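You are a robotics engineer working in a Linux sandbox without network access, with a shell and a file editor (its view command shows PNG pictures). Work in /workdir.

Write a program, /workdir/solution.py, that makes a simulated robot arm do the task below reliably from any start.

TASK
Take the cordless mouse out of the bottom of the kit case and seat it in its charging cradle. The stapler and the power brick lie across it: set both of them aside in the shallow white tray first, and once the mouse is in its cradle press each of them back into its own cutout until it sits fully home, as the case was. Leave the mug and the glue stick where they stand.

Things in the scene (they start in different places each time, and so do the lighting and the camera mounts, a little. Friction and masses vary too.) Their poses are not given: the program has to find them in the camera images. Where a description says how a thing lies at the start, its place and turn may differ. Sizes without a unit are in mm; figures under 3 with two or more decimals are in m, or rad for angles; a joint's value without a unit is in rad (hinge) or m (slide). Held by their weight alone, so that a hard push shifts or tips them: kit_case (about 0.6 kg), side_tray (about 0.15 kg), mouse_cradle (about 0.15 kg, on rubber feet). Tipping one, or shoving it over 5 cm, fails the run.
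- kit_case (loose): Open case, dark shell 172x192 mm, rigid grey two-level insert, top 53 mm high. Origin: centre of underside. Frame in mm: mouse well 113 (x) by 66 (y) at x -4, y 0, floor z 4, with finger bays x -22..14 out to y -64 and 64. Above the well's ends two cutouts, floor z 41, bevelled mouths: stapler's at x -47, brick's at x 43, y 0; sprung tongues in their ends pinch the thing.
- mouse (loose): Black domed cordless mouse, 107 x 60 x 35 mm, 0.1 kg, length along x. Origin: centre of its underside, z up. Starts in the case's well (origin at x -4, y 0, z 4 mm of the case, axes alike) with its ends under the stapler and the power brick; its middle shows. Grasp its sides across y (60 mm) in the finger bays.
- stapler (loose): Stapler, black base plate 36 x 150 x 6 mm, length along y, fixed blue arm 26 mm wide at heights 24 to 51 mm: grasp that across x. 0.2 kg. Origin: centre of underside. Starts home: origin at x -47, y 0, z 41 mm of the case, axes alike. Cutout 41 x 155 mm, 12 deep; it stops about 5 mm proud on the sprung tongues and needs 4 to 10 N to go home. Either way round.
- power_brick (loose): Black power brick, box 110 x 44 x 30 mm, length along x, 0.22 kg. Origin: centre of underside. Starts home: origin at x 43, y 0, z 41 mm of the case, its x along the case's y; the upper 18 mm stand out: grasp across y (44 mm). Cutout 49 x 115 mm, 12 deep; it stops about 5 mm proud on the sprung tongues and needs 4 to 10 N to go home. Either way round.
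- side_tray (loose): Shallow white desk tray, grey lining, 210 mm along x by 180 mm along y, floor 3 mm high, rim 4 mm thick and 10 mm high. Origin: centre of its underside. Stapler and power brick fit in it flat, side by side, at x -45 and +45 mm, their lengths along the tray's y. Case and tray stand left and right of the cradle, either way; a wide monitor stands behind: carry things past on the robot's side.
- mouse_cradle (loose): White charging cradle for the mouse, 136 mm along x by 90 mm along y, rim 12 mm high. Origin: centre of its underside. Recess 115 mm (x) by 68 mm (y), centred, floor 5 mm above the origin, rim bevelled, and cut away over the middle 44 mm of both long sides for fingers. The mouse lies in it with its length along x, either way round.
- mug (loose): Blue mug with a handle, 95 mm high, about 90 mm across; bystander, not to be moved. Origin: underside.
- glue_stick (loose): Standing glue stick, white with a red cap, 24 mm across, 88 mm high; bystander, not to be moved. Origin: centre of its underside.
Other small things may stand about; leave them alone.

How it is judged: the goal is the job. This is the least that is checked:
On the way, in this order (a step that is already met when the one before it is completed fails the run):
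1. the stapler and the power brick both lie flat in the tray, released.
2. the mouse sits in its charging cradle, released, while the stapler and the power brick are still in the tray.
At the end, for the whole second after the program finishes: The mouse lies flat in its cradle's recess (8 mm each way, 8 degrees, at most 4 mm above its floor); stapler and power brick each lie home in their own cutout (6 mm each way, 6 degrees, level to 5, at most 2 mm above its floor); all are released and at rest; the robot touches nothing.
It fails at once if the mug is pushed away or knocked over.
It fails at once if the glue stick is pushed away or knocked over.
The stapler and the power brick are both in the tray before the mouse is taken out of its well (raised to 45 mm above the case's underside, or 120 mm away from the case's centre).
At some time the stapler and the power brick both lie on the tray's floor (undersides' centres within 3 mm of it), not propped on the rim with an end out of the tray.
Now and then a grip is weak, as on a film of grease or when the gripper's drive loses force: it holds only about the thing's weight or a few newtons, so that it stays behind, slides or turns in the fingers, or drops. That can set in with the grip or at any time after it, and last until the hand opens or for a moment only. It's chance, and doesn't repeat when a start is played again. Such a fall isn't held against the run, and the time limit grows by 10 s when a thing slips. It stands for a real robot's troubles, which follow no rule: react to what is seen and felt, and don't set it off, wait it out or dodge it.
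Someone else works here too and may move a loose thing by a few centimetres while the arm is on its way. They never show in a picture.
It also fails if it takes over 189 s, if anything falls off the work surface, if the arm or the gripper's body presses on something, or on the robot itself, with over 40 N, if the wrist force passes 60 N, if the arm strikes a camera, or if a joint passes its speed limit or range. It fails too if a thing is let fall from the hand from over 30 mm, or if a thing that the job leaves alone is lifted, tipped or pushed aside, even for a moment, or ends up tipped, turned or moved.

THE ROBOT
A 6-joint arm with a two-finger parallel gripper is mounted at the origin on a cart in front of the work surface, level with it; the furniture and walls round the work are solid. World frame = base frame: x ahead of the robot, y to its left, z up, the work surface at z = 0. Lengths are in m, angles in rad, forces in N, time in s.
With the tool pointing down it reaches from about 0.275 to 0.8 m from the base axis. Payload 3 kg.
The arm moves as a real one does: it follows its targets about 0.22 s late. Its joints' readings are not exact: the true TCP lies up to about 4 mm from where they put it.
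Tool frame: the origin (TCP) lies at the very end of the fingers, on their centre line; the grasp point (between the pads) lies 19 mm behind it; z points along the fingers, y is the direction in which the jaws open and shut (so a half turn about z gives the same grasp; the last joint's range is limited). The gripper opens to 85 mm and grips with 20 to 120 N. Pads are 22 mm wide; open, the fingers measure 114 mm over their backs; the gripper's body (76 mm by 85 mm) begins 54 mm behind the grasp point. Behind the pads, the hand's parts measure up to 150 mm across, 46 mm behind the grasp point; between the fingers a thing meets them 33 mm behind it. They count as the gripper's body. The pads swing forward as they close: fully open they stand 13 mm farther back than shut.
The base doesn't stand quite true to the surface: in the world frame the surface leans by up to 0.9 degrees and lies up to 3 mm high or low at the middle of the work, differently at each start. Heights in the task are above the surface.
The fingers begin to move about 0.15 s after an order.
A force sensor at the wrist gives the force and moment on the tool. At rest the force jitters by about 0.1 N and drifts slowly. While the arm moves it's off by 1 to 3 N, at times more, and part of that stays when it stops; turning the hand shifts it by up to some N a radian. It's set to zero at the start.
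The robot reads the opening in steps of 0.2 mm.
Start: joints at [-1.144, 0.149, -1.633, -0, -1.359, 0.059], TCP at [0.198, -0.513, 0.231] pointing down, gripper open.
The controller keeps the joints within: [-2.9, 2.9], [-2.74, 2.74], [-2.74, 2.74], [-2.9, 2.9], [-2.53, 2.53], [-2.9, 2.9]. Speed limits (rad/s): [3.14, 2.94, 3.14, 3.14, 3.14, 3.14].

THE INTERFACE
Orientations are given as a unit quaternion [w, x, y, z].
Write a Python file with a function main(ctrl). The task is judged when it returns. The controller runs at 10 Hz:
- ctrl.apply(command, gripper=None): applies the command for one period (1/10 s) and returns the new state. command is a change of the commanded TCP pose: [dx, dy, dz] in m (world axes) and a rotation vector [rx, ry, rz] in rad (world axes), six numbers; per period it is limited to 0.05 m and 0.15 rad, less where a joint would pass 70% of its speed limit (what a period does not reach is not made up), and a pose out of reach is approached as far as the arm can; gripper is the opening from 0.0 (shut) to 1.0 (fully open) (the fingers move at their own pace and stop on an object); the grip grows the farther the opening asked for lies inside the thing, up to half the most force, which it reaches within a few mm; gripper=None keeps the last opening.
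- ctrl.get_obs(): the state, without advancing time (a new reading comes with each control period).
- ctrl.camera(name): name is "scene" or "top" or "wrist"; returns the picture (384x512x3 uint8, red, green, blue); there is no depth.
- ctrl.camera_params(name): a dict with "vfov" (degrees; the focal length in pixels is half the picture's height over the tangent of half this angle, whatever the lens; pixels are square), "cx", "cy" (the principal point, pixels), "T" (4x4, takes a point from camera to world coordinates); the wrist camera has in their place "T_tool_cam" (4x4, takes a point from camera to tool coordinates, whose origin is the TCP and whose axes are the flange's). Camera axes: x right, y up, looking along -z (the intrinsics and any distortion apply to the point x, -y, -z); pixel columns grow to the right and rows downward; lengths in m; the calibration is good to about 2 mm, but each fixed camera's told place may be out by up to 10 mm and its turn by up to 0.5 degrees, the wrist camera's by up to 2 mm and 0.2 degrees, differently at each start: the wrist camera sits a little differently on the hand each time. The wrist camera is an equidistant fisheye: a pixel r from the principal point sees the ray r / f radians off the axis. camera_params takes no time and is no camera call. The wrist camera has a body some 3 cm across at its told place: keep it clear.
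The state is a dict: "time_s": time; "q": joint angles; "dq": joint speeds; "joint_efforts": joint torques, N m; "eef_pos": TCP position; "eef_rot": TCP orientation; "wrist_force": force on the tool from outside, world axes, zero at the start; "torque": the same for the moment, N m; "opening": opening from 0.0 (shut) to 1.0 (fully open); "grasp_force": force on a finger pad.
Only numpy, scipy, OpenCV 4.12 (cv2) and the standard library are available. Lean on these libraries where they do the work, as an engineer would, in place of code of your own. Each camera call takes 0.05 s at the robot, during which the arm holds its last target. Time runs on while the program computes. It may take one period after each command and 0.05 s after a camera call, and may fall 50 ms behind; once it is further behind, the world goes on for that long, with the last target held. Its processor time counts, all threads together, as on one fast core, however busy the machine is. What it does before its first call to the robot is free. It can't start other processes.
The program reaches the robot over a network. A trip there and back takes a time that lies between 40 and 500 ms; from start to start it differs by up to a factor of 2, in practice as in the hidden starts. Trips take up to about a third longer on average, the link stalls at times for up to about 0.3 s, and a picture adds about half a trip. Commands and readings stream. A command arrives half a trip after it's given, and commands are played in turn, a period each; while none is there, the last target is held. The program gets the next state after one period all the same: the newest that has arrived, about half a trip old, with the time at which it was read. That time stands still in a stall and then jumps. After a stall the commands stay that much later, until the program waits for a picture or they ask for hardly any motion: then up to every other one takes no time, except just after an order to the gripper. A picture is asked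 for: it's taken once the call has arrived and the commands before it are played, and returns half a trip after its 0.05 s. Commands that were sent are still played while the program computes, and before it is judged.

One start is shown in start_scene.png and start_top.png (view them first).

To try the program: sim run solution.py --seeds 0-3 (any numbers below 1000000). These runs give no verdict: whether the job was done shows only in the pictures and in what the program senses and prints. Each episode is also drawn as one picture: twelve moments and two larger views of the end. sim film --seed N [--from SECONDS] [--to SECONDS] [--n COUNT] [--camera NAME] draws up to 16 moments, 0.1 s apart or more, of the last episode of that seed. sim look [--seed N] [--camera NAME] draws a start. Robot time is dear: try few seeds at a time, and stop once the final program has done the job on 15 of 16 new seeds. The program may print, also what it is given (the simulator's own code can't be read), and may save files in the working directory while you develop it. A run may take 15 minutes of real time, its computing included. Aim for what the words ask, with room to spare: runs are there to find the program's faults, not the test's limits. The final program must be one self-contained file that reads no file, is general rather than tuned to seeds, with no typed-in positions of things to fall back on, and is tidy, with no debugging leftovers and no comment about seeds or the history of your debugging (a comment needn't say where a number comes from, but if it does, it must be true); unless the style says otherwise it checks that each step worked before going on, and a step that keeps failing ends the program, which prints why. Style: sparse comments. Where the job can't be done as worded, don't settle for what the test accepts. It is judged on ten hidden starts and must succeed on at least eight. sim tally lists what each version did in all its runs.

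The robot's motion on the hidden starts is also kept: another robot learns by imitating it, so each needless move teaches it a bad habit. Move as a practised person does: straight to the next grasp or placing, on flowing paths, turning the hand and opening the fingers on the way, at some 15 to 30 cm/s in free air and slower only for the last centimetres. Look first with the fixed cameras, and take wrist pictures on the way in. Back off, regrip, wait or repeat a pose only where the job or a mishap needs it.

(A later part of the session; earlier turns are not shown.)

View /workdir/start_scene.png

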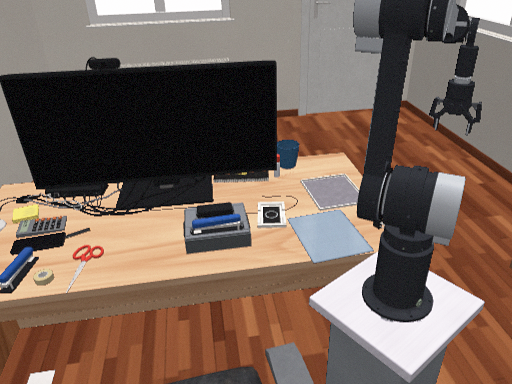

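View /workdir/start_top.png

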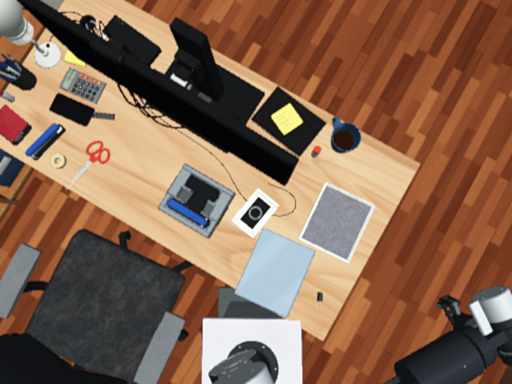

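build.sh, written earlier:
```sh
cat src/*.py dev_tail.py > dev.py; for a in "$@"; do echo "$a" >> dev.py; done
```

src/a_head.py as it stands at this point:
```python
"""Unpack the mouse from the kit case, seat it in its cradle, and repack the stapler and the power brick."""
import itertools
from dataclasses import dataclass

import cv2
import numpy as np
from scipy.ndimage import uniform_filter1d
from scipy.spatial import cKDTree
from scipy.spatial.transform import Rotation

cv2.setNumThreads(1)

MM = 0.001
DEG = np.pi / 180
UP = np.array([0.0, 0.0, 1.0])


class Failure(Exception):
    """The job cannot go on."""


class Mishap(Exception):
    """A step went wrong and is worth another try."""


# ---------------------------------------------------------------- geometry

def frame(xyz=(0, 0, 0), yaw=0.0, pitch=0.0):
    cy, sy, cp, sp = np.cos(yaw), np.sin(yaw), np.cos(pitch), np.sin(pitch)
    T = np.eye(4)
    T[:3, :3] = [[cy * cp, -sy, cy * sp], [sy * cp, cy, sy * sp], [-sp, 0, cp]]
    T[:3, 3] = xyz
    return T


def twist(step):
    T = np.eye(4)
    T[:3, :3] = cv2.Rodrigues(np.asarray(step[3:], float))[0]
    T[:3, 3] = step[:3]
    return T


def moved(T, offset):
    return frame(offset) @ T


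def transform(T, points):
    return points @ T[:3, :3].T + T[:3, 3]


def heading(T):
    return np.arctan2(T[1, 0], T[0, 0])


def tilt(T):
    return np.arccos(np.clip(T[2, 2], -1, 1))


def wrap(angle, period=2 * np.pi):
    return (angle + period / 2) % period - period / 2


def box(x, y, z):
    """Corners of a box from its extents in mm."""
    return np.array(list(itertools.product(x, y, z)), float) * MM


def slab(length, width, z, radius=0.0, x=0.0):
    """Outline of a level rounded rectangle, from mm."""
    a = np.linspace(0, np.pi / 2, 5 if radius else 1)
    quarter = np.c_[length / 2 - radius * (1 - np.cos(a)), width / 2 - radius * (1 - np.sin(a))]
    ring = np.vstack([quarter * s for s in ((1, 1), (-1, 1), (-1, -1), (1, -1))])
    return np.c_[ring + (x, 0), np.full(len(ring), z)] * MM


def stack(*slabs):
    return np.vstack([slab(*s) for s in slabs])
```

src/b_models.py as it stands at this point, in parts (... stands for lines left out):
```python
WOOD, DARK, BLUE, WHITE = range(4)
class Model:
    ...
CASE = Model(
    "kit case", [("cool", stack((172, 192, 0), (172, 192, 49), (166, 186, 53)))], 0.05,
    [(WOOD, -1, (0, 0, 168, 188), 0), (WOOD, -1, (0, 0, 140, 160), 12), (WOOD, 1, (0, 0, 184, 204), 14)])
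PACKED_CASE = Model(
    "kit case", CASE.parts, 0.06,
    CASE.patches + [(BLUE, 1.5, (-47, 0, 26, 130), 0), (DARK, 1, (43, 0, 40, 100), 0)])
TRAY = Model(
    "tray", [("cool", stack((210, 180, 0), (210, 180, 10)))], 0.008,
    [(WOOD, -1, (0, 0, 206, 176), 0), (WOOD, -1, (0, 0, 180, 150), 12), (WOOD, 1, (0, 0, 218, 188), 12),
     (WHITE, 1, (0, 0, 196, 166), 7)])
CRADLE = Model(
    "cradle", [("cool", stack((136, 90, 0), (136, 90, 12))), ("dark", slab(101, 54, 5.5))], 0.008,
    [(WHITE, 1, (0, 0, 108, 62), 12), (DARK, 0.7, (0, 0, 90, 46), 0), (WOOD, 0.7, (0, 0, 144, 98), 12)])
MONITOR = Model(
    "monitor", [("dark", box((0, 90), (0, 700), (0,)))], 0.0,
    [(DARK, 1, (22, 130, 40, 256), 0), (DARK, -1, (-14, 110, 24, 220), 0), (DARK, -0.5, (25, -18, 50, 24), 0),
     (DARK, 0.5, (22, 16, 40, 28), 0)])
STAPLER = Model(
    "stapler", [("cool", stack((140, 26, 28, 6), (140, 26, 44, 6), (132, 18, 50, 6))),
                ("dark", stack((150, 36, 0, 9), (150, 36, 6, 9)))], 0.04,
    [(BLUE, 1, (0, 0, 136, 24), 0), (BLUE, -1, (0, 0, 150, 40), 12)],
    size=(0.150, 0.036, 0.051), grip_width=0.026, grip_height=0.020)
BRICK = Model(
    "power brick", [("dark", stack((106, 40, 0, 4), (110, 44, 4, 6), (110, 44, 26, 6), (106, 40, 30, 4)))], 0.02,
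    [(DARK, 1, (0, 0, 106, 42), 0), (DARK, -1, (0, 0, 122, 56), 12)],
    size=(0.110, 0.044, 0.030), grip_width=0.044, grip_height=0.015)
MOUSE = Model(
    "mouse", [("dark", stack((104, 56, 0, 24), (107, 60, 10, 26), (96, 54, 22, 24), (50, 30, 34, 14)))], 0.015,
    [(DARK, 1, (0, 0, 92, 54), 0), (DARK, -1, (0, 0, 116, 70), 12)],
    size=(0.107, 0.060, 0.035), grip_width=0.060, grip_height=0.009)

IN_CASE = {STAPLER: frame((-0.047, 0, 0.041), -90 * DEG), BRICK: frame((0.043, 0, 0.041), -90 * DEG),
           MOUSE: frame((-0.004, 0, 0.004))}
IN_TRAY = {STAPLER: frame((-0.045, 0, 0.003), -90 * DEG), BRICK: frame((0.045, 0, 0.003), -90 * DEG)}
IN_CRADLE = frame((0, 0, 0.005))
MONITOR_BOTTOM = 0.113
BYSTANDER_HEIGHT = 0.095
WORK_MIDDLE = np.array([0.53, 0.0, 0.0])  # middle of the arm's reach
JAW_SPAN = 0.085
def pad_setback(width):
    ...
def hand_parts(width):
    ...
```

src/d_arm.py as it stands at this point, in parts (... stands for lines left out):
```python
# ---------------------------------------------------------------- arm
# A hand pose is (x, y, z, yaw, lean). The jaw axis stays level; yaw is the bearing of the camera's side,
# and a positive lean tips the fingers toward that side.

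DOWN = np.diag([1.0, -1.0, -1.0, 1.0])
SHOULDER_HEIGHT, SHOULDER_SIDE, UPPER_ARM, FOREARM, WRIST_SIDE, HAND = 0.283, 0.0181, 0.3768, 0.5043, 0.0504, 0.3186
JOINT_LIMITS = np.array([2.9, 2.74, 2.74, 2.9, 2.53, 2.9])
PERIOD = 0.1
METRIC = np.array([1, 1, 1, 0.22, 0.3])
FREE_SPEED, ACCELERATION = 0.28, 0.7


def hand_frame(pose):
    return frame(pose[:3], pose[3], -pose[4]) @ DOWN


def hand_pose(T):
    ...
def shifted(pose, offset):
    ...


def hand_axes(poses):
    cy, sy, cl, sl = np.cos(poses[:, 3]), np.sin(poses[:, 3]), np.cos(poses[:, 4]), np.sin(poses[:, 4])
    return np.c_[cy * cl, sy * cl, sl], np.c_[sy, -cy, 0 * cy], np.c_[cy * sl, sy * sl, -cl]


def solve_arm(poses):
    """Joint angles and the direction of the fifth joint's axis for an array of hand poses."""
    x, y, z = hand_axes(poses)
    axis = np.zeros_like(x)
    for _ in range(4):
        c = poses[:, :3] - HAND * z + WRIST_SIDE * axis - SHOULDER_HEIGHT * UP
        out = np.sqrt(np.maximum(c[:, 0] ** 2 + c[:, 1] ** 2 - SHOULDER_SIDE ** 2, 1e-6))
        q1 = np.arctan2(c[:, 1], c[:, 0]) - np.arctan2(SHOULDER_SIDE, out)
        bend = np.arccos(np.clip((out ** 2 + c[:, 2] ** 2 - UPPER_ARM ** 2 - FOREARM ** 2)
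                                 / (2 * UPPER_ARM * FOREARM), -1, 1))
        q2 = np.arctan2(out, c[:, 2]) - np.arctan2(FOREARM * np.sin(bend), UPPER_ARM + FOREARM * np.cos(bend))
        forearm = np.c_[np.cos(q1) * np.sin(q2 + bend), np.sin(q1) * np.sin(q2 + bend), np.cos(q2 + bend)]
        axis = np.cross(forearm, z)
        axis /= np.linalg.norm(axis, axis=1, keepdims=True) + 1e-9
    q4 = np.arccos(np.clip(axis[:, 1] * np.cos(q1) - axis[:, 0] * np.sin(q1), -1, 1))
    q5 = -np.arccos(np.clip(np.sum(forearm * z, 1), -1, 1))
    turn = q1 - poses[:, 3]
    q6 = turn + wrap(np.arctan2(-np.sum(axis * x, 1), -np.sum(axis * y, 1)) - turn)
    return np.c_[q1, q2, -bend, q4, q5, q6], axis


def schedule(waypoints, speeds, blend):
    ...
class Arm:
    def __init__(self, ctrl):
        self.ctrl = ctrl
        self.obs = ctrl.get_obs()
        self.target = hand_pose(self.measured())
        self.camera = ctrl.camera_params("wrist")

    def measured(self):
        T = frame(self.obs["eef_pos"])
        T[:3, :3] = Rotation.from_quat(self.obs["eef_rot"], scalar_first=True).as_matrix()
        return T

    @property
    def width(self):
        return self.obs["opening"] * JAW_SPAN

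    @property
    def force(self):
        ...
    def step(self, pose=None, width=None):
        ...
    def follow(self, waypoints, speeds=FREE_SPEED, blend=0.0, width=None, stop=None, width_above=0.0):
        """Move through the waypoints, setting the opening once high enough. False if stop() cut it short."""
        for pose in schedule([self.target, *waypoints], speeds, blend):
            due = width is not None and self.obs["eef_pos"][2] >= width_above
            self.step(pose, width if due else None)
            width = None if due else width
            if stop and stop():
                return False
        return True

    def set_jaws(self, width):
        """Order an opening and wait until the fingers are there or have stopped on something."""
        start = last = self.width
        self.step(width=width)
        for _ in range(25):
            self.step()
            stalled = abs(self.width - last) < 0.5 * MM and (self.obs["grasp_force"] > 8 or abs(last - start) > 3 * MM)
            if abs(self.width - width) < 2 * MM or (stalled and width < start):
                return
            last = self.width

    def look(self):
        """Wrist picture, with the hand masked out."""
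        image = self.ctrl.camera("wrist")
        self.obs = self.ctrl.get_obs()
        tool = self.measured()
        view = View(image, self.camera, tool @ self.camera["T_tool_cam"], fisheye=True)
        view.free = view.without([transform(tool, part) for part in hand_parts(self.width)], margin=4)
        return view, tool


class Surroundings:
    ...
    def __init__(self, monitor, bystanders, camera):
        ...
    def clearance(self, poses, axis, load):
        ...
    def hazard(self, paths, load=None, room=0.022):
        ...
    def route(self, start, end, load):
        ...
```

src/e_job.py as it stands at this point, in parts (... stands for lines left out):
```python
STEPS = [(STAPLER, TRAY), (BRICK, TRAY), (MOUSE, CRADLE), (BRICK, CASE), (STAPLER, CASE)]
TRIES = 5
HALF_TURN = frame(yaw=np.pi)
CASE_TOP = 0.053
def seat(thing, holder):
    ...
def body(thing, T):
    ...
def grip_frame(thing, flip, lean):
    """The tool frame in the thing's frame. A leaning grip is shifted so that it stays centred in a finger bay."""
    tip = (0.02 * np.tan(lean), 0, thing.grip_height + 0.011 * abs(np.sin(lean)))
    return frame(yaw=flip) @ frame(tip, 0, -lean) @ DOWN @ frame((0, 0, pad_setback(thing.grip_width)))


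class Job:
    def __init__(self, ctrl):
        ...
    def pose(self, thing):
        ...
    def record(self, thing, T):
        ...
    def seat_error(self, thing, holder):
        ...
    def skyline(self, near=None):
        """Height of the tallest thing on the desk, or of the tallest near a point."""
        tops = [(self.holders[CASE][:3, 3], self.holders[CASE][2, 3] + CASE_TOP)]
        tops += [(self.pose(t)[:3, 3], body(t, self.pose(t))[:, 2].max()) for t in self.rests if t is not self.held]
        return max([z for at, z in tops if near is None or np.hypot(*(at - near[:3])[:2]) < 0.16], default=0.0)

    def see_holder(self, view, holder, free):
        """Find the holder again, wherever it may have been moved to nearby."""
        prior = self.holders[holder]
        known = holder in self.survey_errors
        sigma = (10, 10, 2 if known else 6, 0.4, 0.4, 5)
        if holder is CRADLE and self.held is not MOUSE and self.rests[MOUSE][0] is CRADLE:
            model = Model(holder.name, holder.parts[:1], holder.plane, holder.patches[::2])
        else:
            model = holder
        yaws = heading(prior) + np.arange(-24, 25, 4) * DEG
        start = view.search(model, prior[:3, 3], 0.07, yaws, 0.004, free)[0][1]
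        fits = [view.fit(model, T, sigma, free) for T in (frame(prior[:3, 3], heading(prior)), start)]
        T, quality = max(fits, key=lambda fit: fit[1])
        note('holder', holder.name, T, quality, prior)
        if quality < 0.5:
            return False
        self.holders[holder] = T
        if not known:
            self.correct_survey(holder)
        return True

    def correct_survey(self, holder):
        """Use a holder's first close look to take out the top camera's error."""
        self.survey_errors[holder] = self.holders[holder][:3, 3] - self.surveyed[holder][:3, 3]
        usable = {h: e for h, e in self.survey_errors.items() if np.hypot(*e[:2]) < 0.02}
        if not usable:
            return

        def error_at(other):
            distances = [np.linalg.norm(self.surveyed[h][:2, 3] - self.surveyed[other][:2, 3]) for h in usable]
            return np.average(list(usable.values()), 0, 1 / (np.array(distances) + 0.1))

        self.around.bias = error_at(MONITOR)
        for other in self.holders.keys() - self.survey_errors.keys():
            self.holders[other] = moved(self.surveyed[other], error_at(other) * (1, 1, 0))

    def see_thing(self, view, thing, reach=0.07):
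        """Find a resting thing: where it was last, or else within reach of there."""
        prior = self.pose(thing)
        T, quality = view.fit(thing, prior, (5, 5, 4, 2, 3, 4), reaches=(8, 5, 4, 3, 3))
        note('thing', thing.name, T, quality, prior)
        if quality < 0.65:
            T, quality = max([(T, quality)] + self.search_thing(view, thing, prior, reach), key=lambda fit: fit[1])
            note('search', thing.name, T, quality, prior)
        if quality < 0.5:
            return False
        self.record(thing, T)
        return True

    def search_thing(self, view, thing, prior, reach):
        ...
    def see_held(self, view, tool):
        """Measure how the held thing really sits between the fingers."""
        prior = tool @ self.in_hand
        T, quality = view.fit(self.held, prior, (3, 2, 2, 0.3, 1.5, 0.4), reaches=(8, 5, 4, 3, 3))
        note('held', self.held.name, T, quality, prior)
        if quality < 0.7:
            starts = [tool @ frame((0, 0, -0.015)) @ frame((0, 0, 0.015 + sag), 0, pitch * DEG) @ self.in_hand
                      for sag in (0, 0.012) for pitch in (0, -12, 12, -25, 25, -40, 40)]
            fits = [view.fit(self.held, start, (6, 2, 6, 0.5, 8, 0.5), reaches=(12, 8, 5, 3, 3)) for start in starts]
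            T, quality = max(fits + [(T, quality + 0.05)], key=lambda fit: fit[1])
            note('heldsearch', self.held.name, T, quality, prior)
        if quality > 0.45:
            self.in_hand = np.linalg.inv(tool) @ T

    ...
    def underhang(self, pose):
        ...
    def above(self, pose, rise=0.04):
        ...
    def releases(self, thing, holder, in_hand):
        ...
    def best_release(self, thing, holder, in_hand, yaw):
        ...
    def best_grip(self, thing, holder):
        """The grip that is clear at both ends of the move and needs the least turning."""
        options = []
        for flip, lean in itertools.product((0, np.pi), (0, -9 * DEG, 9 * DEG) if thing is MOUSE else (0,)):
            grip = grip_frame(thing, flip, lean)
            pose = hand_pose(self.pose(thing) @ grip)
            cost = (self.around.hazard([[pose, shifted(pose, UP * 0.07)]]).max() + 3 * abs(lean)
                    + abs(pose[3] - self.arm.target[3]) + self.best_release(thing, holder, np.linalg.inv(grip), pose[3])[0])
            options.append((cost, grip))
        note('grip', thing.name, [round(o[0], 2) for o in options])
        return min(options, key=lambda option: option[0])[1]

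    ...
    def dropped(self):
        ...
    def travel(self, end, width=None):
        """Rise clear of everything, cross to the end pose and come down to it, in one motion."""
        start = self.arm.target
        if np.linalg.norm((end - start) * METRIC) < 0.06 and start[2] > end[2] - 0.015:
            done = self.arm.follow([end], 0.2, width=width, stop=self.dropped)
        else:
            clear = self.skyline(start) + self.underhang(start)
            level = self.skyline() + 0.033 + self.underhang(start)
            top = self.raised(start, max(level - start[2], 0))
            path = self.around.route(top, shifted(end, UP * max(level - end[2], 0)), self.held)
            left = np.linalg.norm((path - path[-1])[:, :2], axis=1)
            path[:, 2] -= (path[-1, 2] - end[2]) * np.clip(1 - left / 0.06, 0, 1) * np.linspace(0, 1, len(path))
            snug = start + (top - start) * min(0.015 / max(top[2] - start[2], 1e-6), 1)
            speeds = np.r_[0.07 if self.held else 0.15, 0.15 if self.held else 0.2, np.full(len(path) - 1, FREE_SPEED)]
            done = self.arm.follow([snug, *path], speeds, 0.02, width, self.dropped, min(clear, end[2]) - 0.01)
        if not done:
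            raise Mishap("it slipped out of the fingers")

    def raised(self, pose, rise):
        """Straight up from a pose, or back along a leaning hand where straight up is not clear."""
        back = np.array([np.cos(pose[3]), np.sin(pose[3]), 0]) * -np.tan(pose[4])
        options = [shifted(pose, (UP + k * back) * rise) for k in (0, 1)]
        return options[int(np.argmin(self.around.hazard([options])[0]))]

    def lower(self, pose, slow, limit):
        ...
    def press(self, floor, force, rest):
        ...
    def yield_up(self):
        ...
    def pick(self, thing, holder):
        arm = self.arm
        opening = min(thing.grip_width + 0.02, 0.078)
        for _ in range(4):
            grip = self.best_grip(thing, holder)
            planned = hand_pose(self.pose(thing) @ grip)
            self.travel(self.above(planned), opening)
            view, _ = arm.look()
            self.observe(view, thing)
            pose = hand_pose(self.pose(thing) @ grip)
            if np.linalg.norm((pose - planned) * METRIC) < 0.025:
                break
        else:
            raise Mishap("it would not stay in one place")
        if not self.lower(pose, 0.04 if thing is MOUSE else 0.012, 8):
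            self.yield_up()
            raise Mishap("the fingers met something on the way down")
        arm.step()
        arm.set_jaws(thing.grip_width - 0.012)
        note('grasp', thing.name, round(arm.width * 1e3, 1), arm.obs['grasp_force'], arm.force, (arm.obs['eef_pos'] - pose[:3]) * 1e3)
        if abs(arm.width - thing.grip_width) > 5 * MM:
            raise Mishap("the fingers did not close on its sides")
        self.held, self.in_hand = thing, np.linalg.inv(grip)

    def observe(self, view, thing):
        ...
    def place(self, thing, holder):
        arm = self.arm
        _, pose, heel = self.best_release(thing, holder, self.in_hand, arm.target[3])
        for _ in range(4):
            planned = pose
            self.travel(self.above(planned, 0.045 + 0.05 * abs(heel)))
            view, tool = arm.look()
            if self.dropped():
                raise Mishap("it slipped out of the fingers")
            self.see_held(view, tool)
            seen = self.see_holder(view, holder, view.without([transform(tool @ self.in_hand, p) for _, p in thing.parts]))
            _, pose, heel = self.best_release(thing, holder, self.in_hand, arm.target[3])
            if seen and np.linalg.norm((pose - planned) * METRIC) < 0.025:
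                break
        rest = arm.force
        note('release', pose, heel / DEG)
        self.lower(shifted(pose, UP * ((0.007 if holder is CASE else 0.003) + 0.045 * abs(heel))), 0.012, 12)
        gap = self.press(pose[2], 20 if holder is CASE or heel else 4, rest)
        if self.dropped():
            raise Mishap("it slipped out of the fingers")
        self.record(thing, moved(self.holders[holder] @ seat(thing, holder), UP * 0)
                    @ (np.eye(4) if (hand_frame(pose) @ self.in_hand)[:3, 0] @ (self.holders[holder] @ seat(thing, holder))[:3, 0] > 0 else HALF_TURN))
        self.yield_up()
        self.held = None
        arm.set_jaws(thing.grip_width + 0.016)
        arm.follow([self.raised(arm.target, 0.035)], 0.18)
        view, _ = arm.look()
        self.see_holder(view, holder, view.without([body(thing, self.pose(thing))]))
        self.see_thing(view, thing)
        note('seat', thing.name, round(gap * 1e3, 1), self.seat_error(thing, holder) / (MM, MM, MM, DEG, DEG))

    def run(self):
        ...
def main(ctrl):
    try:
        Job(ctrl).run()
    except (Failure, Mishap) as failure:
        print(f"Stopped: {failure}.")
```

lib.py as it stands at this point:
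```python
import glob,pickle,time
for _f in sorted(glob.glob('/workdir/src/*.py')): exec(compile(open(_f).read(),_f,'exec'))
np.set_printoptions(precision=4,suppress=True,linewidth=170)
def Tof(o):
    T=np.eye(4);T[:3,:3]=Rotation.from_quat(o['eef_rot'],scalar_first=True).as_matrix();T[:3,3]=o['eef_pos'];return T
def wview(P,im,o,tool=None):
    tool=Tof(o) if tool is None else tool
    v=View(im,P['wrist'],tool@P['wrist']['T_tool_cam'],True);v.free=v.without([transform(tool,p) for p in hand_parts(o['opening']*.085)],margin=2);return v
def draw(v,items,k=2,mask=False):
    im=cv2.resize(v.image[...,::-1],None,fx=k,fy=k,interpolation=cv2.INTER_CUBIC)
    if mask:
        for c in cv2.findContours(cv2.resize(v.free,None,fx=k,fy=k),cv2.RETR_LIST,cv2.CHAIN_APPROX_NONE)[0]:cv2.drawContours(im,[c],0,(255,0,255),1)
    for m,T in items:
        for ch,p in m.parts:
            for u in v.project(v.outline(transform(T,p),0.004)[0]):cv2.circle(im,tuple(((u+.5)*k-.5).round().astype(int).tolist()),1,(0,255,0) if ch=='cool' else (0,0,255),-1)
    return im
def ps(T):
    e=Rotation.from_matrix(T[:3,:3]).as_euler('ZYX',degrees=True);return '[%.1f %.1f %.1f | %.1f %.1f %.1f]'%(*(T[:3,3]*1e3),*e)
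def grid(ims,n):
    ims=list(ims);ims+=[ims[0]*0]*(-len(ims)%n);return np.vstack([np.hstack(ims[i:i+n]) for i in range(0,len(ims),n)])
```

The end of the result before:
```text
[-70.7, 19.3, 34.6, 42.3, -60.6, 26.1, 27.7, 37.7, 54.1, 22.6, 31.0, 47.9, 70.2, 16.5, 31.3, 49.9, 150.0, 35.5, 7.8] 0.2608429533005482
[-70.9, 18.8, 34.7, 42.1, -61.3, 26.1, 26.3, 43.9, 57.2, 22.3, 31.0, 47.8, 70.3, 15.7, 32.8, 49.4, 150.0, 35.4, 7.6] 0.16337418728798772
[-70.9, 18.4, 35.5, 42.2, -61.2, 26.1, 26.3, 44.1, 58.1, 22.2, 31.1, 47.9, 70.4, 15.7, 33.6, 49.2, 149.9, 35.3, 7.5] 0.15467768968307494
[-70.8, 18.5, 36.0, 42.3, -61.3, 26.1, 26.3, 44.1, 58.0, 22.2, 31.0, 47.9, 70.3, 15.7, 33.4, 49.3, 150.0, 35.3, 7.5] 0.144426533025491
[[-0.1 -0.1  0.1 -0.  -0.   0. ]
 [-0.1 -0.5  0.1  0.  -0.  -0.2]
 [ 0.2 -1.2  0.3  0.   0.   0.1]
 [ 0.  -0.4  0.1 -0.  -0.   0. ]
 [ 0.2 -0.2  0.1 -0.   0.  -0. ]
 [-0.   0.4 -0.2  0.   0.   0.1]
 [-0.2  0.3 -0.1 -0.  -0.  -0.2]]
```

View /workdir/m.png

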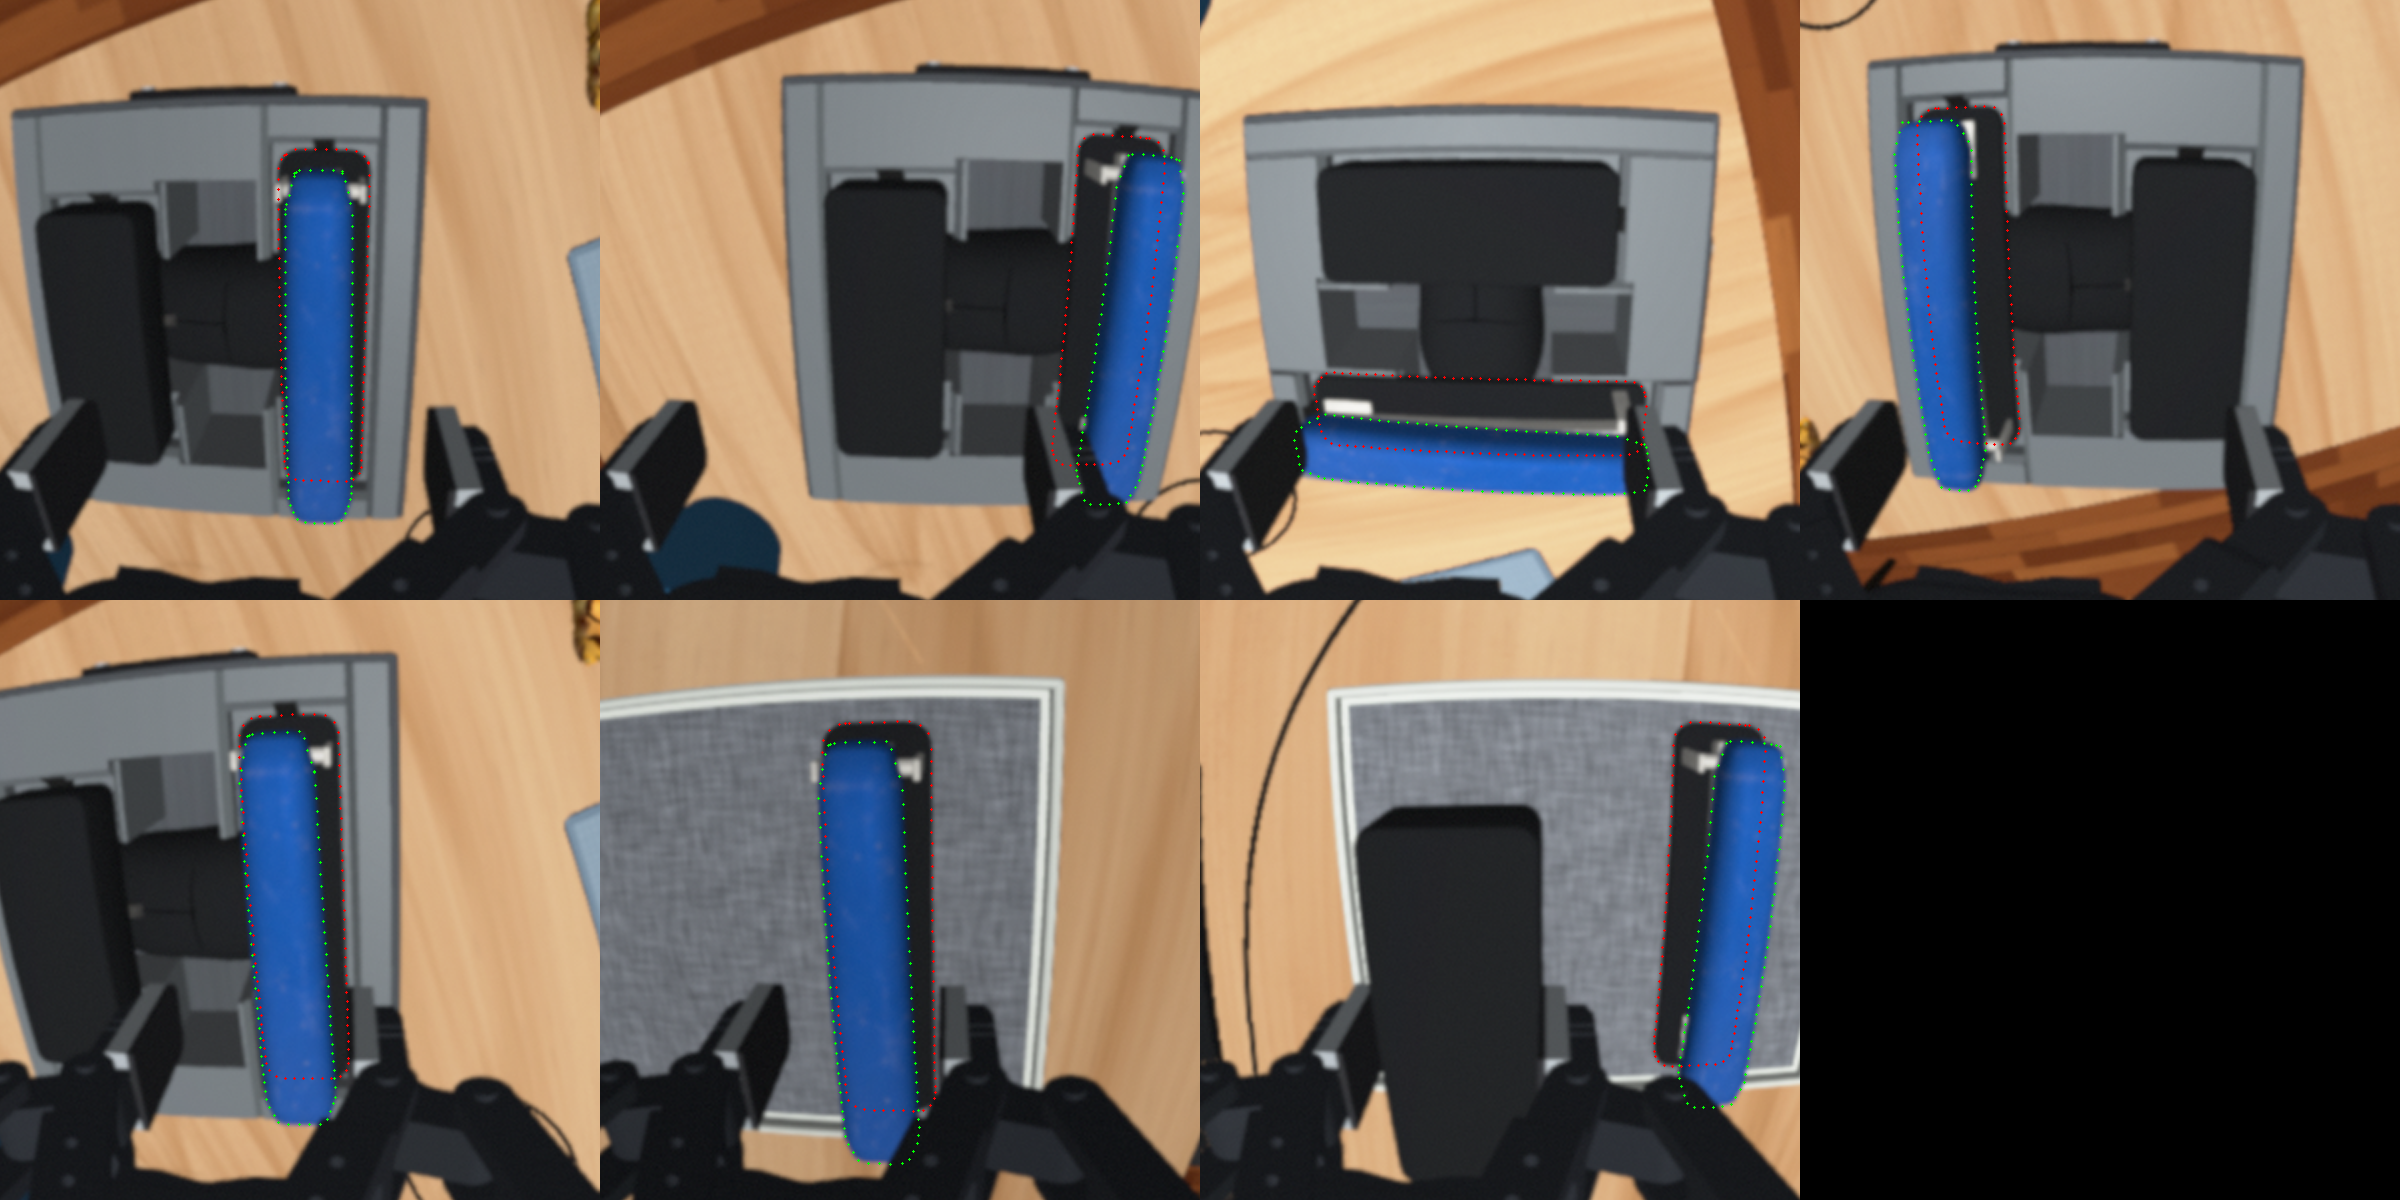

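```bash
cd /workdir; python3 - <<'E'
def sub(f,*pairs):
    s=open(f).read()
    for a,b in pairs:
        assert a in s,a
        s=s.replace(a,b)
    open(f,'w').write(s)
sub('src/a_head.py',('''    return np.vstack([slab(*s) for s in slabs])
''','''    return np.vstack([slab(*s) for s in slabs])


def loft(*stations):
    """A rounded bar through cross-sections (x, width, bottom, top), from mm."""
    a = np.linspace(0, 2 * np.pi, 16, endpoint=False)
    c, s = (np.sign(f) * np.sqrt(np.abs(f)) / 2 for f in (np.cos(a), np.sin(a)))
    return np.vstack([np.c_[np.full(16, x), w * c, (low + high) / 2 + (high - low) * s]
                      for x, w, low, high in stations]) * MM
'''))
sub('src/b_models.py',('''("cool", stack((140, 26, 28, 6), (140, 26, 44, 6), (132, 18, 50, 6))),
                ("dark", stack((150, 36, 0, 9), (150, 36, 6, 9)))]''','''("cool", loft((-70.8, 18.5, 36, 42.3), (-61.3, 26.1, 26.3, 44.1), (58, 22.2, 31, 47.9),
                              (70.3, 15.7, 33.4, 49.3))),
                ("dark", stack((150, 35.4, 0, 7.5), (150, 35.4, 6, 7.5)))]'''),("grip_width=0.026","grip_width=0.025"),("grip_width=0.060","grip_width=0.058"),("grip_height=0.015","grip_height=0.0155"))
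sub('src/d_arm.py',('''def solve_arm(''','''def forward(q):
    return (frame((0, 0, SHOULDER_HEIGHT), q[0]) @ frame((0, SHOULDER_SIDE, 0), 0, q[1])
            @ frame((0, 0, UPPER_ARM), 0, -q[2]) @ frame((0, 0, FOREARM), q[3])
            @ frame((0, -WRIST_SIDE, 0), 0, -q[4]) @ frame((0, 0, HAND), q[5] + np.pi))


def solve_arm('''),("PERIOD = 0.1\n","PERIOD = 0.1\nPICTURE_AGE = 0.12  # a wrist picture is about this much older than the reading that comes with it\n"),
("hand_pose(self.measured())","hand_pose(forward(self.obs[\"q\"]))"),
('''    def measured(self):
        T = frame(self.obs["eef_pos"])
        T[:3, :3] = Rotation.from_quat(self.obs["eef_rot"], scalar_first=True).as_matrix()
        return T

''','''    @property
    def position(self):
        return np.array(self.obs["eef_pos"])

'''),("tool = self.measured()",'tool = forward(np.array(self.obs["q"]) - PICTURE_AGE * np.array(self.obs["dq"]))'),
('''        start = last = self.width
        self.step(width=width)
        for _ in range(25):
            self.step()
            stalled = abs(self.width - last) < 0.5 * MM and (self.obs["grasp_force"] > 8 or abs(last - start) > 3 * MM)
            if abs(self.width - width) < 2 * MM or (stalled and width < start):
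                return
            last = self.width
''','''        start = last = self.width
        self.step(width=width)
        for _ in range(20):
            self.step()
            stalled = abs(self.width - last) < 0.5 * MM and abs(last - start) > 3 * MM
            if abs(self.width - width) < 3 * MM or (stalled and width < start):
                return
            last = self.width
'''),('self.obs["eef_pos"][2] >= width_above','self.position[2] >= width_above'))
E
cat > src/e_job.py <<'E'

# ---------------------------------------------------------------- the job

STAGES = [[(STAPLER, TRAY), (BRICK, TRAY)],
          [(STAPLER, TRAY), (BRICK, TRAY), (MOUSE, CRADLE)],
          [(MOUSE, CRADLE), (BRICK, CASE), (STAPLER, CASE)]]
TRIES = 6
HALF_TURN = frame(yaw=np.pi)
CASE_TOP = 0.053
SQUEEZE = 0.008
HOME_FORCE = 15
# Allowed offsets from a seat: along, across, up (mm), turn and tilt (degrees).
TOLERANCE = {TRAY: (8, 14, 4, 6, 7), CRADLE: (5.5, 5.5, 4, 6, 7), CASE: (4, 4, 3, 4, 5)}


def seat(thing, holder):
    return IN_CRADLE if holder is CRADLE else (IN_TRAY if holder is TRAY else IN_CASE)[thing]


def body(thing, T):
    return np.vstack([transform(T, points) for _, points in thing.parts])


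def grip_frame(thing, flip, lean):
    """The tool frame in the thing's frame. A leaning grip is shifted so that it stays centred in a finger bay."""
    tip = (0.02 * np.tan(lean), 0, thing.grip_height + 0.011 * abs(np.sin(lean)))
    return frame(yaw=flip) @ frame(tip, 0, -lean) @ DOWN @ frame((0, 0, pad_setback(thing.grip_width)))


def backward(pose):
    """Sideways step per unit of rise that draws a leaning hand back along itself."""
    return np.array([np.cos(pose[3]), np.sin(pose[3]), 0]) * -np.tan(pose[4])


class Job:
    def __init__(self, ctrl):
        self.arm = Arm(ctrl)
        params = ctrl.camera_params("top")
        top = View(ctrl.camera("top"), params, params["T"])
        self.surveyed = survey(top)
        self.around = Surroundings(self.surveyed[MONITOR], find_bystanders(top, self.surveyed), self.arm.camera)
        self.holders = {holder: self.surveyed[holder] for holder in (CASE, TRAY, CRADLE)}
        self.survey_errors = {}
        self.rests = {thing: (CASE, T) for thing, T in IN_CASE.items()}
        self.untouched = set(IN_CASE)
        self.pressed = set()
        self.lost = None
        self.held = None
        self.in_hand = None

    # -- what is where

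    def pose(self, thing):
        holder, T = self.rests[thing]
        return self.holders[holder] @ T if holder else T

    def record(self, thing, T):
        for holder, at in self.holders.items():
            local = np.linalg.inv(at) @ T
            if np.all(np.abs(local[:2, 3]) < holder.parts[0][1][:, :2].max(0)):
                self.rests[thing] = (holder, local)
                return
        self.rests[thing] = (None, T)

    def seat_error(self, thing, holder):
        E = np.linalg.inv(self.holders[holder] @ seat(thing, holder)) @ self.pose(thing)
        return np.r_[E[:3, 3] / MM, wrap(heading(E), np.pi) / DEG, tilt(E) / DEG]

    def done(self, thing, holder):
        return (np.all(np.abs(self.seat_error(thing, holder)) < TOLERANCE[holder])
                and (holder is not CASE or thing in self.pressed))

    def on_tongues(self, thing):
        return np.all(np.abs(self.seat_error(thing, CASE)) < (4, 4, 8, 4, 7))

    def skyline(self, near=None):
        """Height of the tallest thing on the desk, or of the tallest near a point."""
        tops = [(self.holders[CASE][:3, 3], self.holders[CASE][2, 3] + CASE_TOP)]
        tops += [(self.pose(t)[:3, 3], body(t, self.pose(t))[:, 2].max()) for t in self.rests if t is not self.held]
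        return max([z for at, z in tops if near is None or np.hypot(*(at - near[:3])[:2]) < 0.16], default=0.0)

    def see_holder(self, view, holder, free):
        """Find the holder again, wherever it may have been moved to nearby."""
        prior = self.holders[holder]
        model = holder
        if holder is CRADLE and self.held is not MOUSE and self.rests[MOUSE][0] is CRADLE:
            model = Model(holder.name, holder.parts[:1], holder.plane, holder.patches[::2])
        sigma = (10, 10, 5, 0.4, 0.4, 5)
        T, quality = view.fit(model, frame(prior[:3, 3], heading(prior)), sigma, free)
        if quality < 0.75 or holder not in self.survey_errors:
            start = view.search(model, prior[:3, 3], 0.07, heading(prior) + np.arange(-24, 25, 4) * DEG, 0.004, free)
            T, quality = max((T, quality), view.fit(model, start[0][1], sigma, free), key=lambda fit: fit[1])
        note('holder', holder.name, T, quality, prior)
        if quality < 0.5:
            return False
        self.holders[holder] = T
        if holder not in self.survey_errors:
            self.correct_survey(holder)
        return True

    def correct_survey(self, holder):
        """Use a holder's first close look to take out the top camera's error."""
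        self.survey_errors[holder] = self.holders[holder][:3, 3] - self.surveyed[holder][:3, 3]
        usable = {h: e for h, e in self.survey_errors.items() if np.hypot(*e[:2]) < 0.02}
        if not usable:
            return

        def error_at(other):
            distances = [np.linalg.norm(self.surveyed[h][:2, 3] - self.surveyed[other][:2, 3]) for h in usable]
            return np.average(list(usable.values()), 0, 1 / (np.array(distances) + 0.1))

        self.around.bias = error_at(MONITOR)
        for other in self.holders.keys() - self.survey_errors.keys():
            self.holders[other] = moved(self.surveyed[other], error_at(other) * (1, 1, 0))

    def see_thing(self, view, thing, reach=0.07):
        """Find a resting thing: where it was last, or else within reach of there."""
        prior = self.pose(thing)
        T, quality = view.fit(thing, prior, (5, 5, 3, 1.5, 2, 4), reaches=(8, 5, 4, 3, 3))
        note('thing', thing.name, T, quality, prior)
        if quality < 0.75:
            T, quality = max([(T, quality + 0.05)] + self.search_thing(view, thing, prior, reach),
                             key=lambda fit: fit[1])
            note('search', thing.name, T, quality, prior)
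        if quality < 0.55:
            return False
        self.record(thing, T)
        return True

    def search_thing(self, view, thing, prior, reach):
        others = [body(t, self.pose(t)) for t in self.rests if t is not thing]
        case, desk = self.holders[CASE], self.holders[TRAY][2, 3]
        levels = [desk + 0.003]
        if np.hypot(*(case - prior)[:2, 3]) < reach + 0.1:
            levels.append(case[2, 3] + 0.047)
        fits = []
        for z in levels:
            for score, start in view.search(thing, np.r_[prior[:2, 3], z], reach, np.arange(0, 180, 9) * DEG, 0.004,
                                            view.without(others, margin=1), count=2):
                if score > 0.25:
                    fits += [view.fit(thing, T, (10, 10, 8, 6, 10, 8), reaches=(12, 9, 6, 4, 3, 3))
                             for T in ([start, start @ HALF_TURN] if thing is not BRICK else [start])]
        return fits

    def see_held(self, view, tool):
        """Measure how the held thing really sits between the fingers."""
        prior = tool @ self.in_hand
        T, quality = view.fit(self.held, prior, (3, 2, 2, 0.3, 1.5, 0.4), reaches=(8, 5, 4, 3, 3))
        note('held', self.held.name, T, quality, prior)
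        if quality < 0.75:
            starts = [tool @ frame((0, 0, -0.015)) @ frame((0, 0, 0.015 + sag), 0, pitch * DEG) @ self.in_hand
                      for sag in (0, 0.012) for pitch in (0, -12, 12, -25, 25, -40, 40)]
            fits = [view.fit(self.held, start, (6, 2, 6, 0.5, 8, 0.5), reaches=(12, 8, 5, 3, 3)) for start in starts]
            T, quality = max(fits + [(T, quality + 0.05)], key=lambda fit: fit[1])
            note('heldsearch', self.held.name, T, quality, prior)
        if quality > 0.45:
            self.in_hand = np.linalg.inv(tool) @ T

    # -- planning

    def underhang(self, pose):
        """How far the load reaches below the TCP."""
        if not self.held:
            return 0.0
        return max(pose[2] - body(self.held, hand_frame(pose) @ self.in_hand)[:, 2].min(), 0.0)

    def above(self, pose, rise=0.035):
        """The pose from which to look and go down."""
        rise = max(rise, self.skyline(pose) + 0.014 + self.underhang(pose) - pose[2])
        return shifted(pose, backward(pose) * min(rise, 0.04) + UP * rise)

    def raised(self, pose, rise):
        """Straight up from a pose, or back along a leaning hand where straight up is not clear."""
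        options = [shifted(pose, (UP + k * backward(pose)) * rise) for k in (0, 1, 1.5)]
        return options[int(np.argmin(self.around.hazard([options])[0]))]

    def best_release(self, thing, holder, in_hand, yaw):
        """The best way to seat a thing that is held like this, as (cost, hand pose, heel angle).

        Under the monitor the hand has to lean more than a grip in the finger bays can, so the mouse may land
        heel first and be rocked flat about the pads.
        """
        goal = self.holders[holder] @ seat(thing, holder)
        pads = frame((0, 0, thing.grip_height + 0.008))
        to_tool = np.linalg.inv(in_hand @ pads)
        heels = np.arange(-36, 37, 4) * DEG if thing is MOUSE else [0.0]
        options = [(hand_pose(goal @ flip @ pads @ frame(pitch=heel) @ to_tool), heel)
                   for flip in (np.eye(4), HALF_TURN) for heel in heels]
        hazards = self.around.hazard([(pose, shifted(pose, UP * (0.012 + 0.04 * abs(heel)))) for pose, heel in options])
        return min(((hazard + 9 * abs(heel) + abs(pose[3] - yaw), pose, heel)
                    for hazard, (pose, heel) in zip(hazards.max(1), options)), key=lambda option: option[0])

    def best_grip(self, thing, holder):
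        """The grip that is clear at both ends of the move and needs the least turning."""
        options = []
        for flip, lean in itertools.product((0, np.pi), (0, -9 * DEG, 9 * DEG) if thing is MOUSE else (0,)):
            grip = grip_frame(thing, flip, lean)
            pose = hand_pose(self.pose(thing) @ grip)
            cost = (self.around.hazard([[pose, shifted(pose, UP * 0.07)]]).max() + 3 * abs(lean)
                    + abs(pose[3] - self.arm.target[3])
                    + self.best_release(thing, holder, np.linalg.inv(grip), pose[3])[0])
            options.append((cost, grip))
        note('grip', thing.name, np.array([o[0] for o in options]))
        return min(options, key=lambda option: option[0])[1]

    # -- moving

    def dropped(self):
        return self.held is not None and self.arm.width < self.held.grip_width - SQUEEZE + 1.5 * MM

    def check_hold(self):
        if self.dropped():
            self.lose()
            raise Mishap("it slipped out of the fingers")

    def lose(self):
        """Forget the load, and expect it below the hand unless it never left its place."""
        thing, T = self.held, forward(self.arm.obs["q"]) @ self.in_hand
        if np.linalg.norm((T - self.pose(thing))[:2, 3]) > 0.03:
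            self.rests[thing] = (None, frame(np.r_[T[:2, 3], self.holders[TRAY][2, 3]], heading(T)))
        self.lost, self.held = thing, None

    def travel(self, end, width=None):
        """Rise clear of everything, cross over and sink to the end pose, slowly enough there for a picture."""
        start, brink = self.arm.target, shifted(end, UP * 0.012)
        if np.linalg.norm((end - start) * METRIC) < 0.07 and start[2] > end[2] - 0.012:
            self.arm.follow([shifted(end, UP * 0.006), end], (0.2, 0.02), 0.003, width, self.dropped)
        else:
            level = self.skyline() + 0.03 + self.underhang(start)
            top = self.raised(start, max(level - start[2], 0))
            path = self.around.route(top, shifted(brink, UP * max(level - brink[2], 0)), self.held)
            left = np.linalg.norm((path - path[-1])[:, :2], axis=1)
            path[:, 2] -= (path[-1, 2] - brink[2]) * np.clip(1 - left / 0.06, 0, 1) * np.linspace(0, 1, len(path))
            snug = start + (top - start) * min(0.008 / max(top[2] - start[2], 1e-6), 1)
            lift = (0.035, 0.12) if self.held else (0.2, 0.2)
            self.arm.follow([snug, *path, end], np.r_[lift, np.full(len(path) - 1, FREE_SPEED), 0.04], 0.016,
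                            width, self.dropped, min(self.skyline(start), end[2] - 0.01))
        self.check_hold()

    def lower(self, pose, slow, speed, rest):
        """Line up above a pose and go down to it, the last stretch slowly. False if something is in the way."""
        drop = max(self.arm.target[2] - pose[2], 0.002)
        waypoints = [shifted(pose, UP * h) for h in (min(slow + 0.012, 0.85 * drop), min(slow, 0.7 * drop), 0)]
        return self.arm.follow(waypoints, (0.13, 0.1, speed), 0.005,
                               stop=lambda: (self.arm.force - rest)[2] > 9 or self.dropped())

    def press(self, floor, force, rest):
        """Creep down until the support pushes back with this force. Returns the height above floor at which it did."""
        arm = self.arm
        while arm.target[2] > floor - 0.007 and not self.dropped():
            push, gap = (arm.force - rest)[2], arm.position[2] - floor
            note('press', round((arm.target[2] - floor) * 1e3, 1), round(gap * 1e3, 1), (arm.force - rest).round(1), round(arm.obs['grasp_force'], 1))
            if push > force + (8 if gap > 2.5 * MM else 0):
                return gap
            arm.step(shifted(arm.target, -UP * (0.0014 if arm.target[2] > floor + MM and push < 12 else 0.0006)))
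        return -np.inf

    def eased(self):
        """The target, raised to where the hand really is."""
        return shifted(self.arm.target, UP * max(self.arm.position[2] - self.arm.target[2], 0))

    # -- steps

    def close_in(self, thing, aim, width):
        """Go above the pose that aim() gives, look, and return that pose as it is now."""
        for _ in range(4):
            planned = aim()
            self.travel(self.above(planned), width)
            view, _ = self.arm.look()
            holder = self.rests[thing][0]
            holder_seen = holder and self.see_holder(view, holder, view.free)
            if not (holder_seen if thing in self.untouched else self.see_thing(view, thing)):
                self.lost = thing
                raise Mishap("it is not where it was")
            if thing in self.untouched: note('home', thing.name, *view.fit(thing, self.pose(thing), (5, 5, 3, 1.5, 2, 4), reaches=(8, 5, 4, 3, 3)), self.pose(thing))
            pose = aim()
            if np.linalg.norm((pose - planned) * METRIC) < 0.025:
                return pose
        raise Mishap("it does not stay in one place")

    def pick(self, thing, holder):
        arm, grip = self.arm, self.best_grip(thing, holder)
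        pose = self.close_in(thing, lambda: hand_pose(self.pose(thing) @ grip), thing.grip_width + 0.02)
        self.untouched.discard(thing)
        self.pressed.discard(thing)
        if not self.lower(pose, 0.04 if thing is MOUSE else 0.01, 0.06, arm.force):
            arm.step(self.eased())
            raise Mishap("the fingers met something on the way down")
        arm.step()
        arm.set_jaws(thing.grip_width - 0.001)
        note('grasp', thing.name, round(arm.width * 1e3, 1), arm.obs['grasp_force'], arm.force, (arm.position - pose[:3]) * 1e3)
        if arm.width > thing.grip_width + 0.006:
            arm.set_jaws(arm.width + 0.012)
            raise Mishap("the fingers did not close on its sides")
        # The pads swing forward as they tighten, so the lift starts with the squeeze.
        arm.step(shifted(pose, UP * 0.002))
        arm.step(shifted(pose, UP * 0.004), thing.grip_width - SQUEEZE)
        self.held, self.in_hand = thing, np.linalg.inv(grip)

    def place(self, thing, holder):
        arm = self.arm
        _, pose, heel = self.best_release(thing, holder, self.in_hand, arm.target[3])
        for attempt in itertools.count():
            planned = pose
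            self.travel(self.above(planned, 0.04 + 0.04 * abs(heel)))
            view, tool = arm.look()
            self.check_hold()
            self.see_held(view, tool)
            load = [transform(tool @ self.in_hand, points) for _, points in thing.parts]
            seen = self.see_holder(view, holder, view.without(load))
            cost, pose, heel = self.best_release(thing, holder, self.in_hand, arm.target[3])
            if seen and np.linalg.norm((pose - planned) * METRIC) < 0.025:
                break
            if attempt == 3:
                raise Failure(f"cannot line the {thing.name} up with the {holder.name}")
        rest = arm.force
        note('release', pose, heel / DEG, round(cost, 2), 'w %.1f f %.0f' % (arm.width * 1e3, arm.obs['grasp_force']))
        if holder is CASE:
            self.lower(shifted(pose, UP * 0.007), 0.008, 0.025, rest)
        else:
            self.lower(shifted(pose, UP * (0.002 + 0.045 * abs(heel))), 0.008, 0.04, rest)
        gap = self.press(pose[2], HOME_FORCE if holder is CASE or heel else 4, rest)
        self.check_hold()
        goal = self.holders[holder] @ seat(thing, holder)
        self.record(thing, goal if (hand_frame(pose) @ self.in_hand)[:3, 0] @ goal[:3, 0] > 0 else goal @ HALF_TURN)
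        self.held = None
        if holder is CASE and abs(gap) < 2.5 * MM:
            self.pressed.add(thing)
        arm.step(self.eased(), thing.grip_width + 0.016)
        arm.step()
        note('gap', round(gap * 1e3, 1))
        self.rise_and_check(thing, holder)

    def push_home(self, thing):
        """Press with the shut fingertips on a thing that stands proud in its cutout."""
        arm = self.arm

        def aim():
            top = self.holders[CASE] @ IN_CASE[thing] @ frame((0, 0, thing.size[2]))
            poses = [hand_pose(top @ flip @ DOWN) for flip in (np.eye(4), HALF_TURN)]
            return min(poses, key=lambda p: abs(p[3] - arm.target[3]) + self.around.hazard([[p]]).max())

        pose = self.close_in(thing, aim, 0.0)
        if not self.on_tongues(thing):
            return
        rest = arm.force
        self.lower(shifted(pose, UP * 0.008), 0.005, 0.03, rest)
        gap = self.press(pose[2], HOME_FORCE, rest)
        note('pushgap', round(gap * 1e3, 1))
        if -6 * MM < gap < 2.5 * MM:
            self.pressed.add(thing)
        self.record(thing, self.pose(thing) @ frame((0, 0, -self.seat_error(thing, CASE)[2] * MM)))
        self.rise_and_check(thing, CASE)

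    def rise_and_check(self, thing, holder):
        arm = self.arm
        top = self.raised(arm.target, 0.04)
        arm.follow([arm.target + (top - arm.target) * 0.15, top], (0.06, 0.18))
        view, _ = arm.look()
        self.see_holder(view, holder, view.without([body(thing, self.pose(thing))]))
        if not self.see_thing(view, thing):
            self.lost = thing
            raise Mishap("it is not where it was put")
        note('seat', thing.name, self.seat_error(thing, holder), self.done(thing, holder))

    def find_lost(self):
        """Look from higher up for a thing that has got away, and see what it may have knocked."""
        thing, arm = self.lost, self.arm
        spot = self.pose(thing)[:3, 3]
        for height, reach in ((0.13, 0.1), (0.21, 0.2)):
            poses = [np.r_[spot[:2] - 0.03 * np.array([np.cos(yaw), np.sin(yaw)]) + back * self.around.front[:2],
                           height, yaw, 0]
                     for back in np.arange(0, 0.16, 0.03) for yaw in arm.target[3] + np.arange(-2, 3) * 0.5]
            costs = [12 * np.hypot(*(p[:2] - spot[:2])) + abs(p[3] - arm.target[3]) for p in poses]
            pose = poses[np.argmin(costs + self.around.hazard([poses], room=0.035)[0])]
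            self.travel(pose, thing.grip_width + 0.02)
            view, _ = arm.look()
            for holder, T in list(self.holders.items()):
                if np.hypot(*(T[:2, 3] - spot[:2])) < 0.15:
                    self.see_holder(view, holder, view.free)
            if thing in self.untouched and self.see_holder(view, CASE, view.free) or self.see_thing(view, thing, reach):
                self.lost = None
                return
        raise Failure(f"the {thing.name} is nowhere to be seen")

    def run(self):
        for stage in STAGES:
            tries = dict.fromkeys(stage, 0)
            while step := next((s for s in stage if self.lost is s[0] or not self.done(*s)), None):
                thing, holder = step
                tries[step] += 1
                if tries[step] > TRIES:
                    raise Failure(f"the {thing.name} is still not in the {holder.name} after {TRIES} tries")
                try:
                    if self.lost:
                        self.find_lost()
                    if self.done(thing, holder):
                        continue
                    if holder is CASE and self.on_tongues(thing):
                        self.push_home(thing)
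                    else:
                        self.pick(thing, holder)
                        self.place(thing, holder)
                except Mishap as mishap:
                    print(f"{thing.name}: {mishap}")


def main(ctrl):
    try:
        Job(ctrl).run()
        print("Done: the mouse is in its cradle, and the stapler and the power brick are home.")
    except Failure as failure:
        print(f"Stopped: {failure}.")
E
sed -i 's/^def wview(P,im,o,tool=None):/def wview(P,im,o,tool=None):\n    tool=forward(o["q"]-PICTURE_AGE*o["dq"])/' lib.py
sh build.sh VERBOSE=True; sim run dev.py --seeds 7
```

```text
seed 7: stopped at 18.26 s: the arm or the gripper's body pressed on something with over 40 N (arm wrist1 on monitor_c2) (18.26 s, 0.21 s of it while the program computed)
  peaks (forces smoothed over 0.04 s; joint_speed as a share of its limit): {'wrist_N': 25.28, 'joint_speed': 0.32}
  printed:
    0.0 grip stapler [1.337 2.388]
    3.9 p1 holder kit case [578.3 156.8 2.7 | -38.9 0.2 0.4] q0.82 d [-2.0 1.5 2.7 | -0.0 0.2 0.4]
    3.9 p1 home stapler [541.5 186.1 43.6 | -128.9 0.7 -0.5] q0.99 d [-0.0 -0.2 -0.3 | -0.0 0.2 -0.3]
    5.2 grasp stapler 24.2 0.8796799258561805 [-1.175  0.513  1.69 ] [ 0.18  -0.147  1.207]
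    8.8 p2 held stapler [511.5 -289.1 53.6 | -112.2 0.5 -0.0] q0.85 d [-0.3 0.0 0.0 | 0.1 0.4 -0.1]
    8.8 p2 holder tray [554.6 -310.6 -1.8 | -22.1 0.0 0.4] q1.00 d [-0.3 0.2 -1.8 | 0.1 0.0 0.4]
    8.8 release [ 0.513 -0.294  0.02  -1.957 -0.   ] 0.0 0.0 w 22.4 f 59
    9.6 press 2.0 14.3 [-0.8  1.4  0.3] 59.5
    9.7 press 0.6 9.1 [-0.4  0.5  0.1] 59.5
    9.8 press -0.0 5.6 [-0.4  0.4 -0.1] 59.5
    9.9 press -0.6 3.5 [0.1 0.3 0.2] 59.5
    10.0 press -1.2 1.8 [-0.1  0.7  0.2] 59.5
    10.1 press -1.8 0.9 [-0.3  0.5  0.2] 59.5
    10.2 press -2.4 0.2 [-0.7  0.   1.2] 59.7
    10.3 press -3.0 -0.1 [-3.1  1.4 12.1] 61.2
    10.5 gap -0.1
    11.1 p3 holder tray [554.4 -310.2 -5.0 | -22.1 0.2 0.5] q0.99 d [-0.3 0.3 -3.1 | -0.0 0.2 0.1]
    11.1 p3 thing stapler [513.0 -293.4 -5.1 | -112.1 0.8 -0.9] q0.93 d [0.0 0.3 -3.3 | -0.0 0.3 -0.7]
    11.1 seat stapler [ 0.044  0.337 -3.301 -0.026  0.785] True
    11.1 grip power brick [1.337 3.894]
    14.1 p4 holder kit case [575.7 155.2 1.2 | -38.3 -0.2 0.6] q0.88 d [-1.1 -2.8 -1.5 | 0.5 -0.4 0.1]
    14.1 p4 home power brick [609.3 127.8 45.1 | -128.3 0.4 -0.7] q0.84 d [0.2 0.6 2.7 | 0.0 -0.2 -0.9]
    15.7 grasp power brick 43.4 17.560569941997528 [-0.817  1.178  7.174] [0.158 0.385 1.279]
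    d/run_2620e584.pkl
seed 7 drawn, picture: /workdir/pics/film_5_7.png
1 run
```

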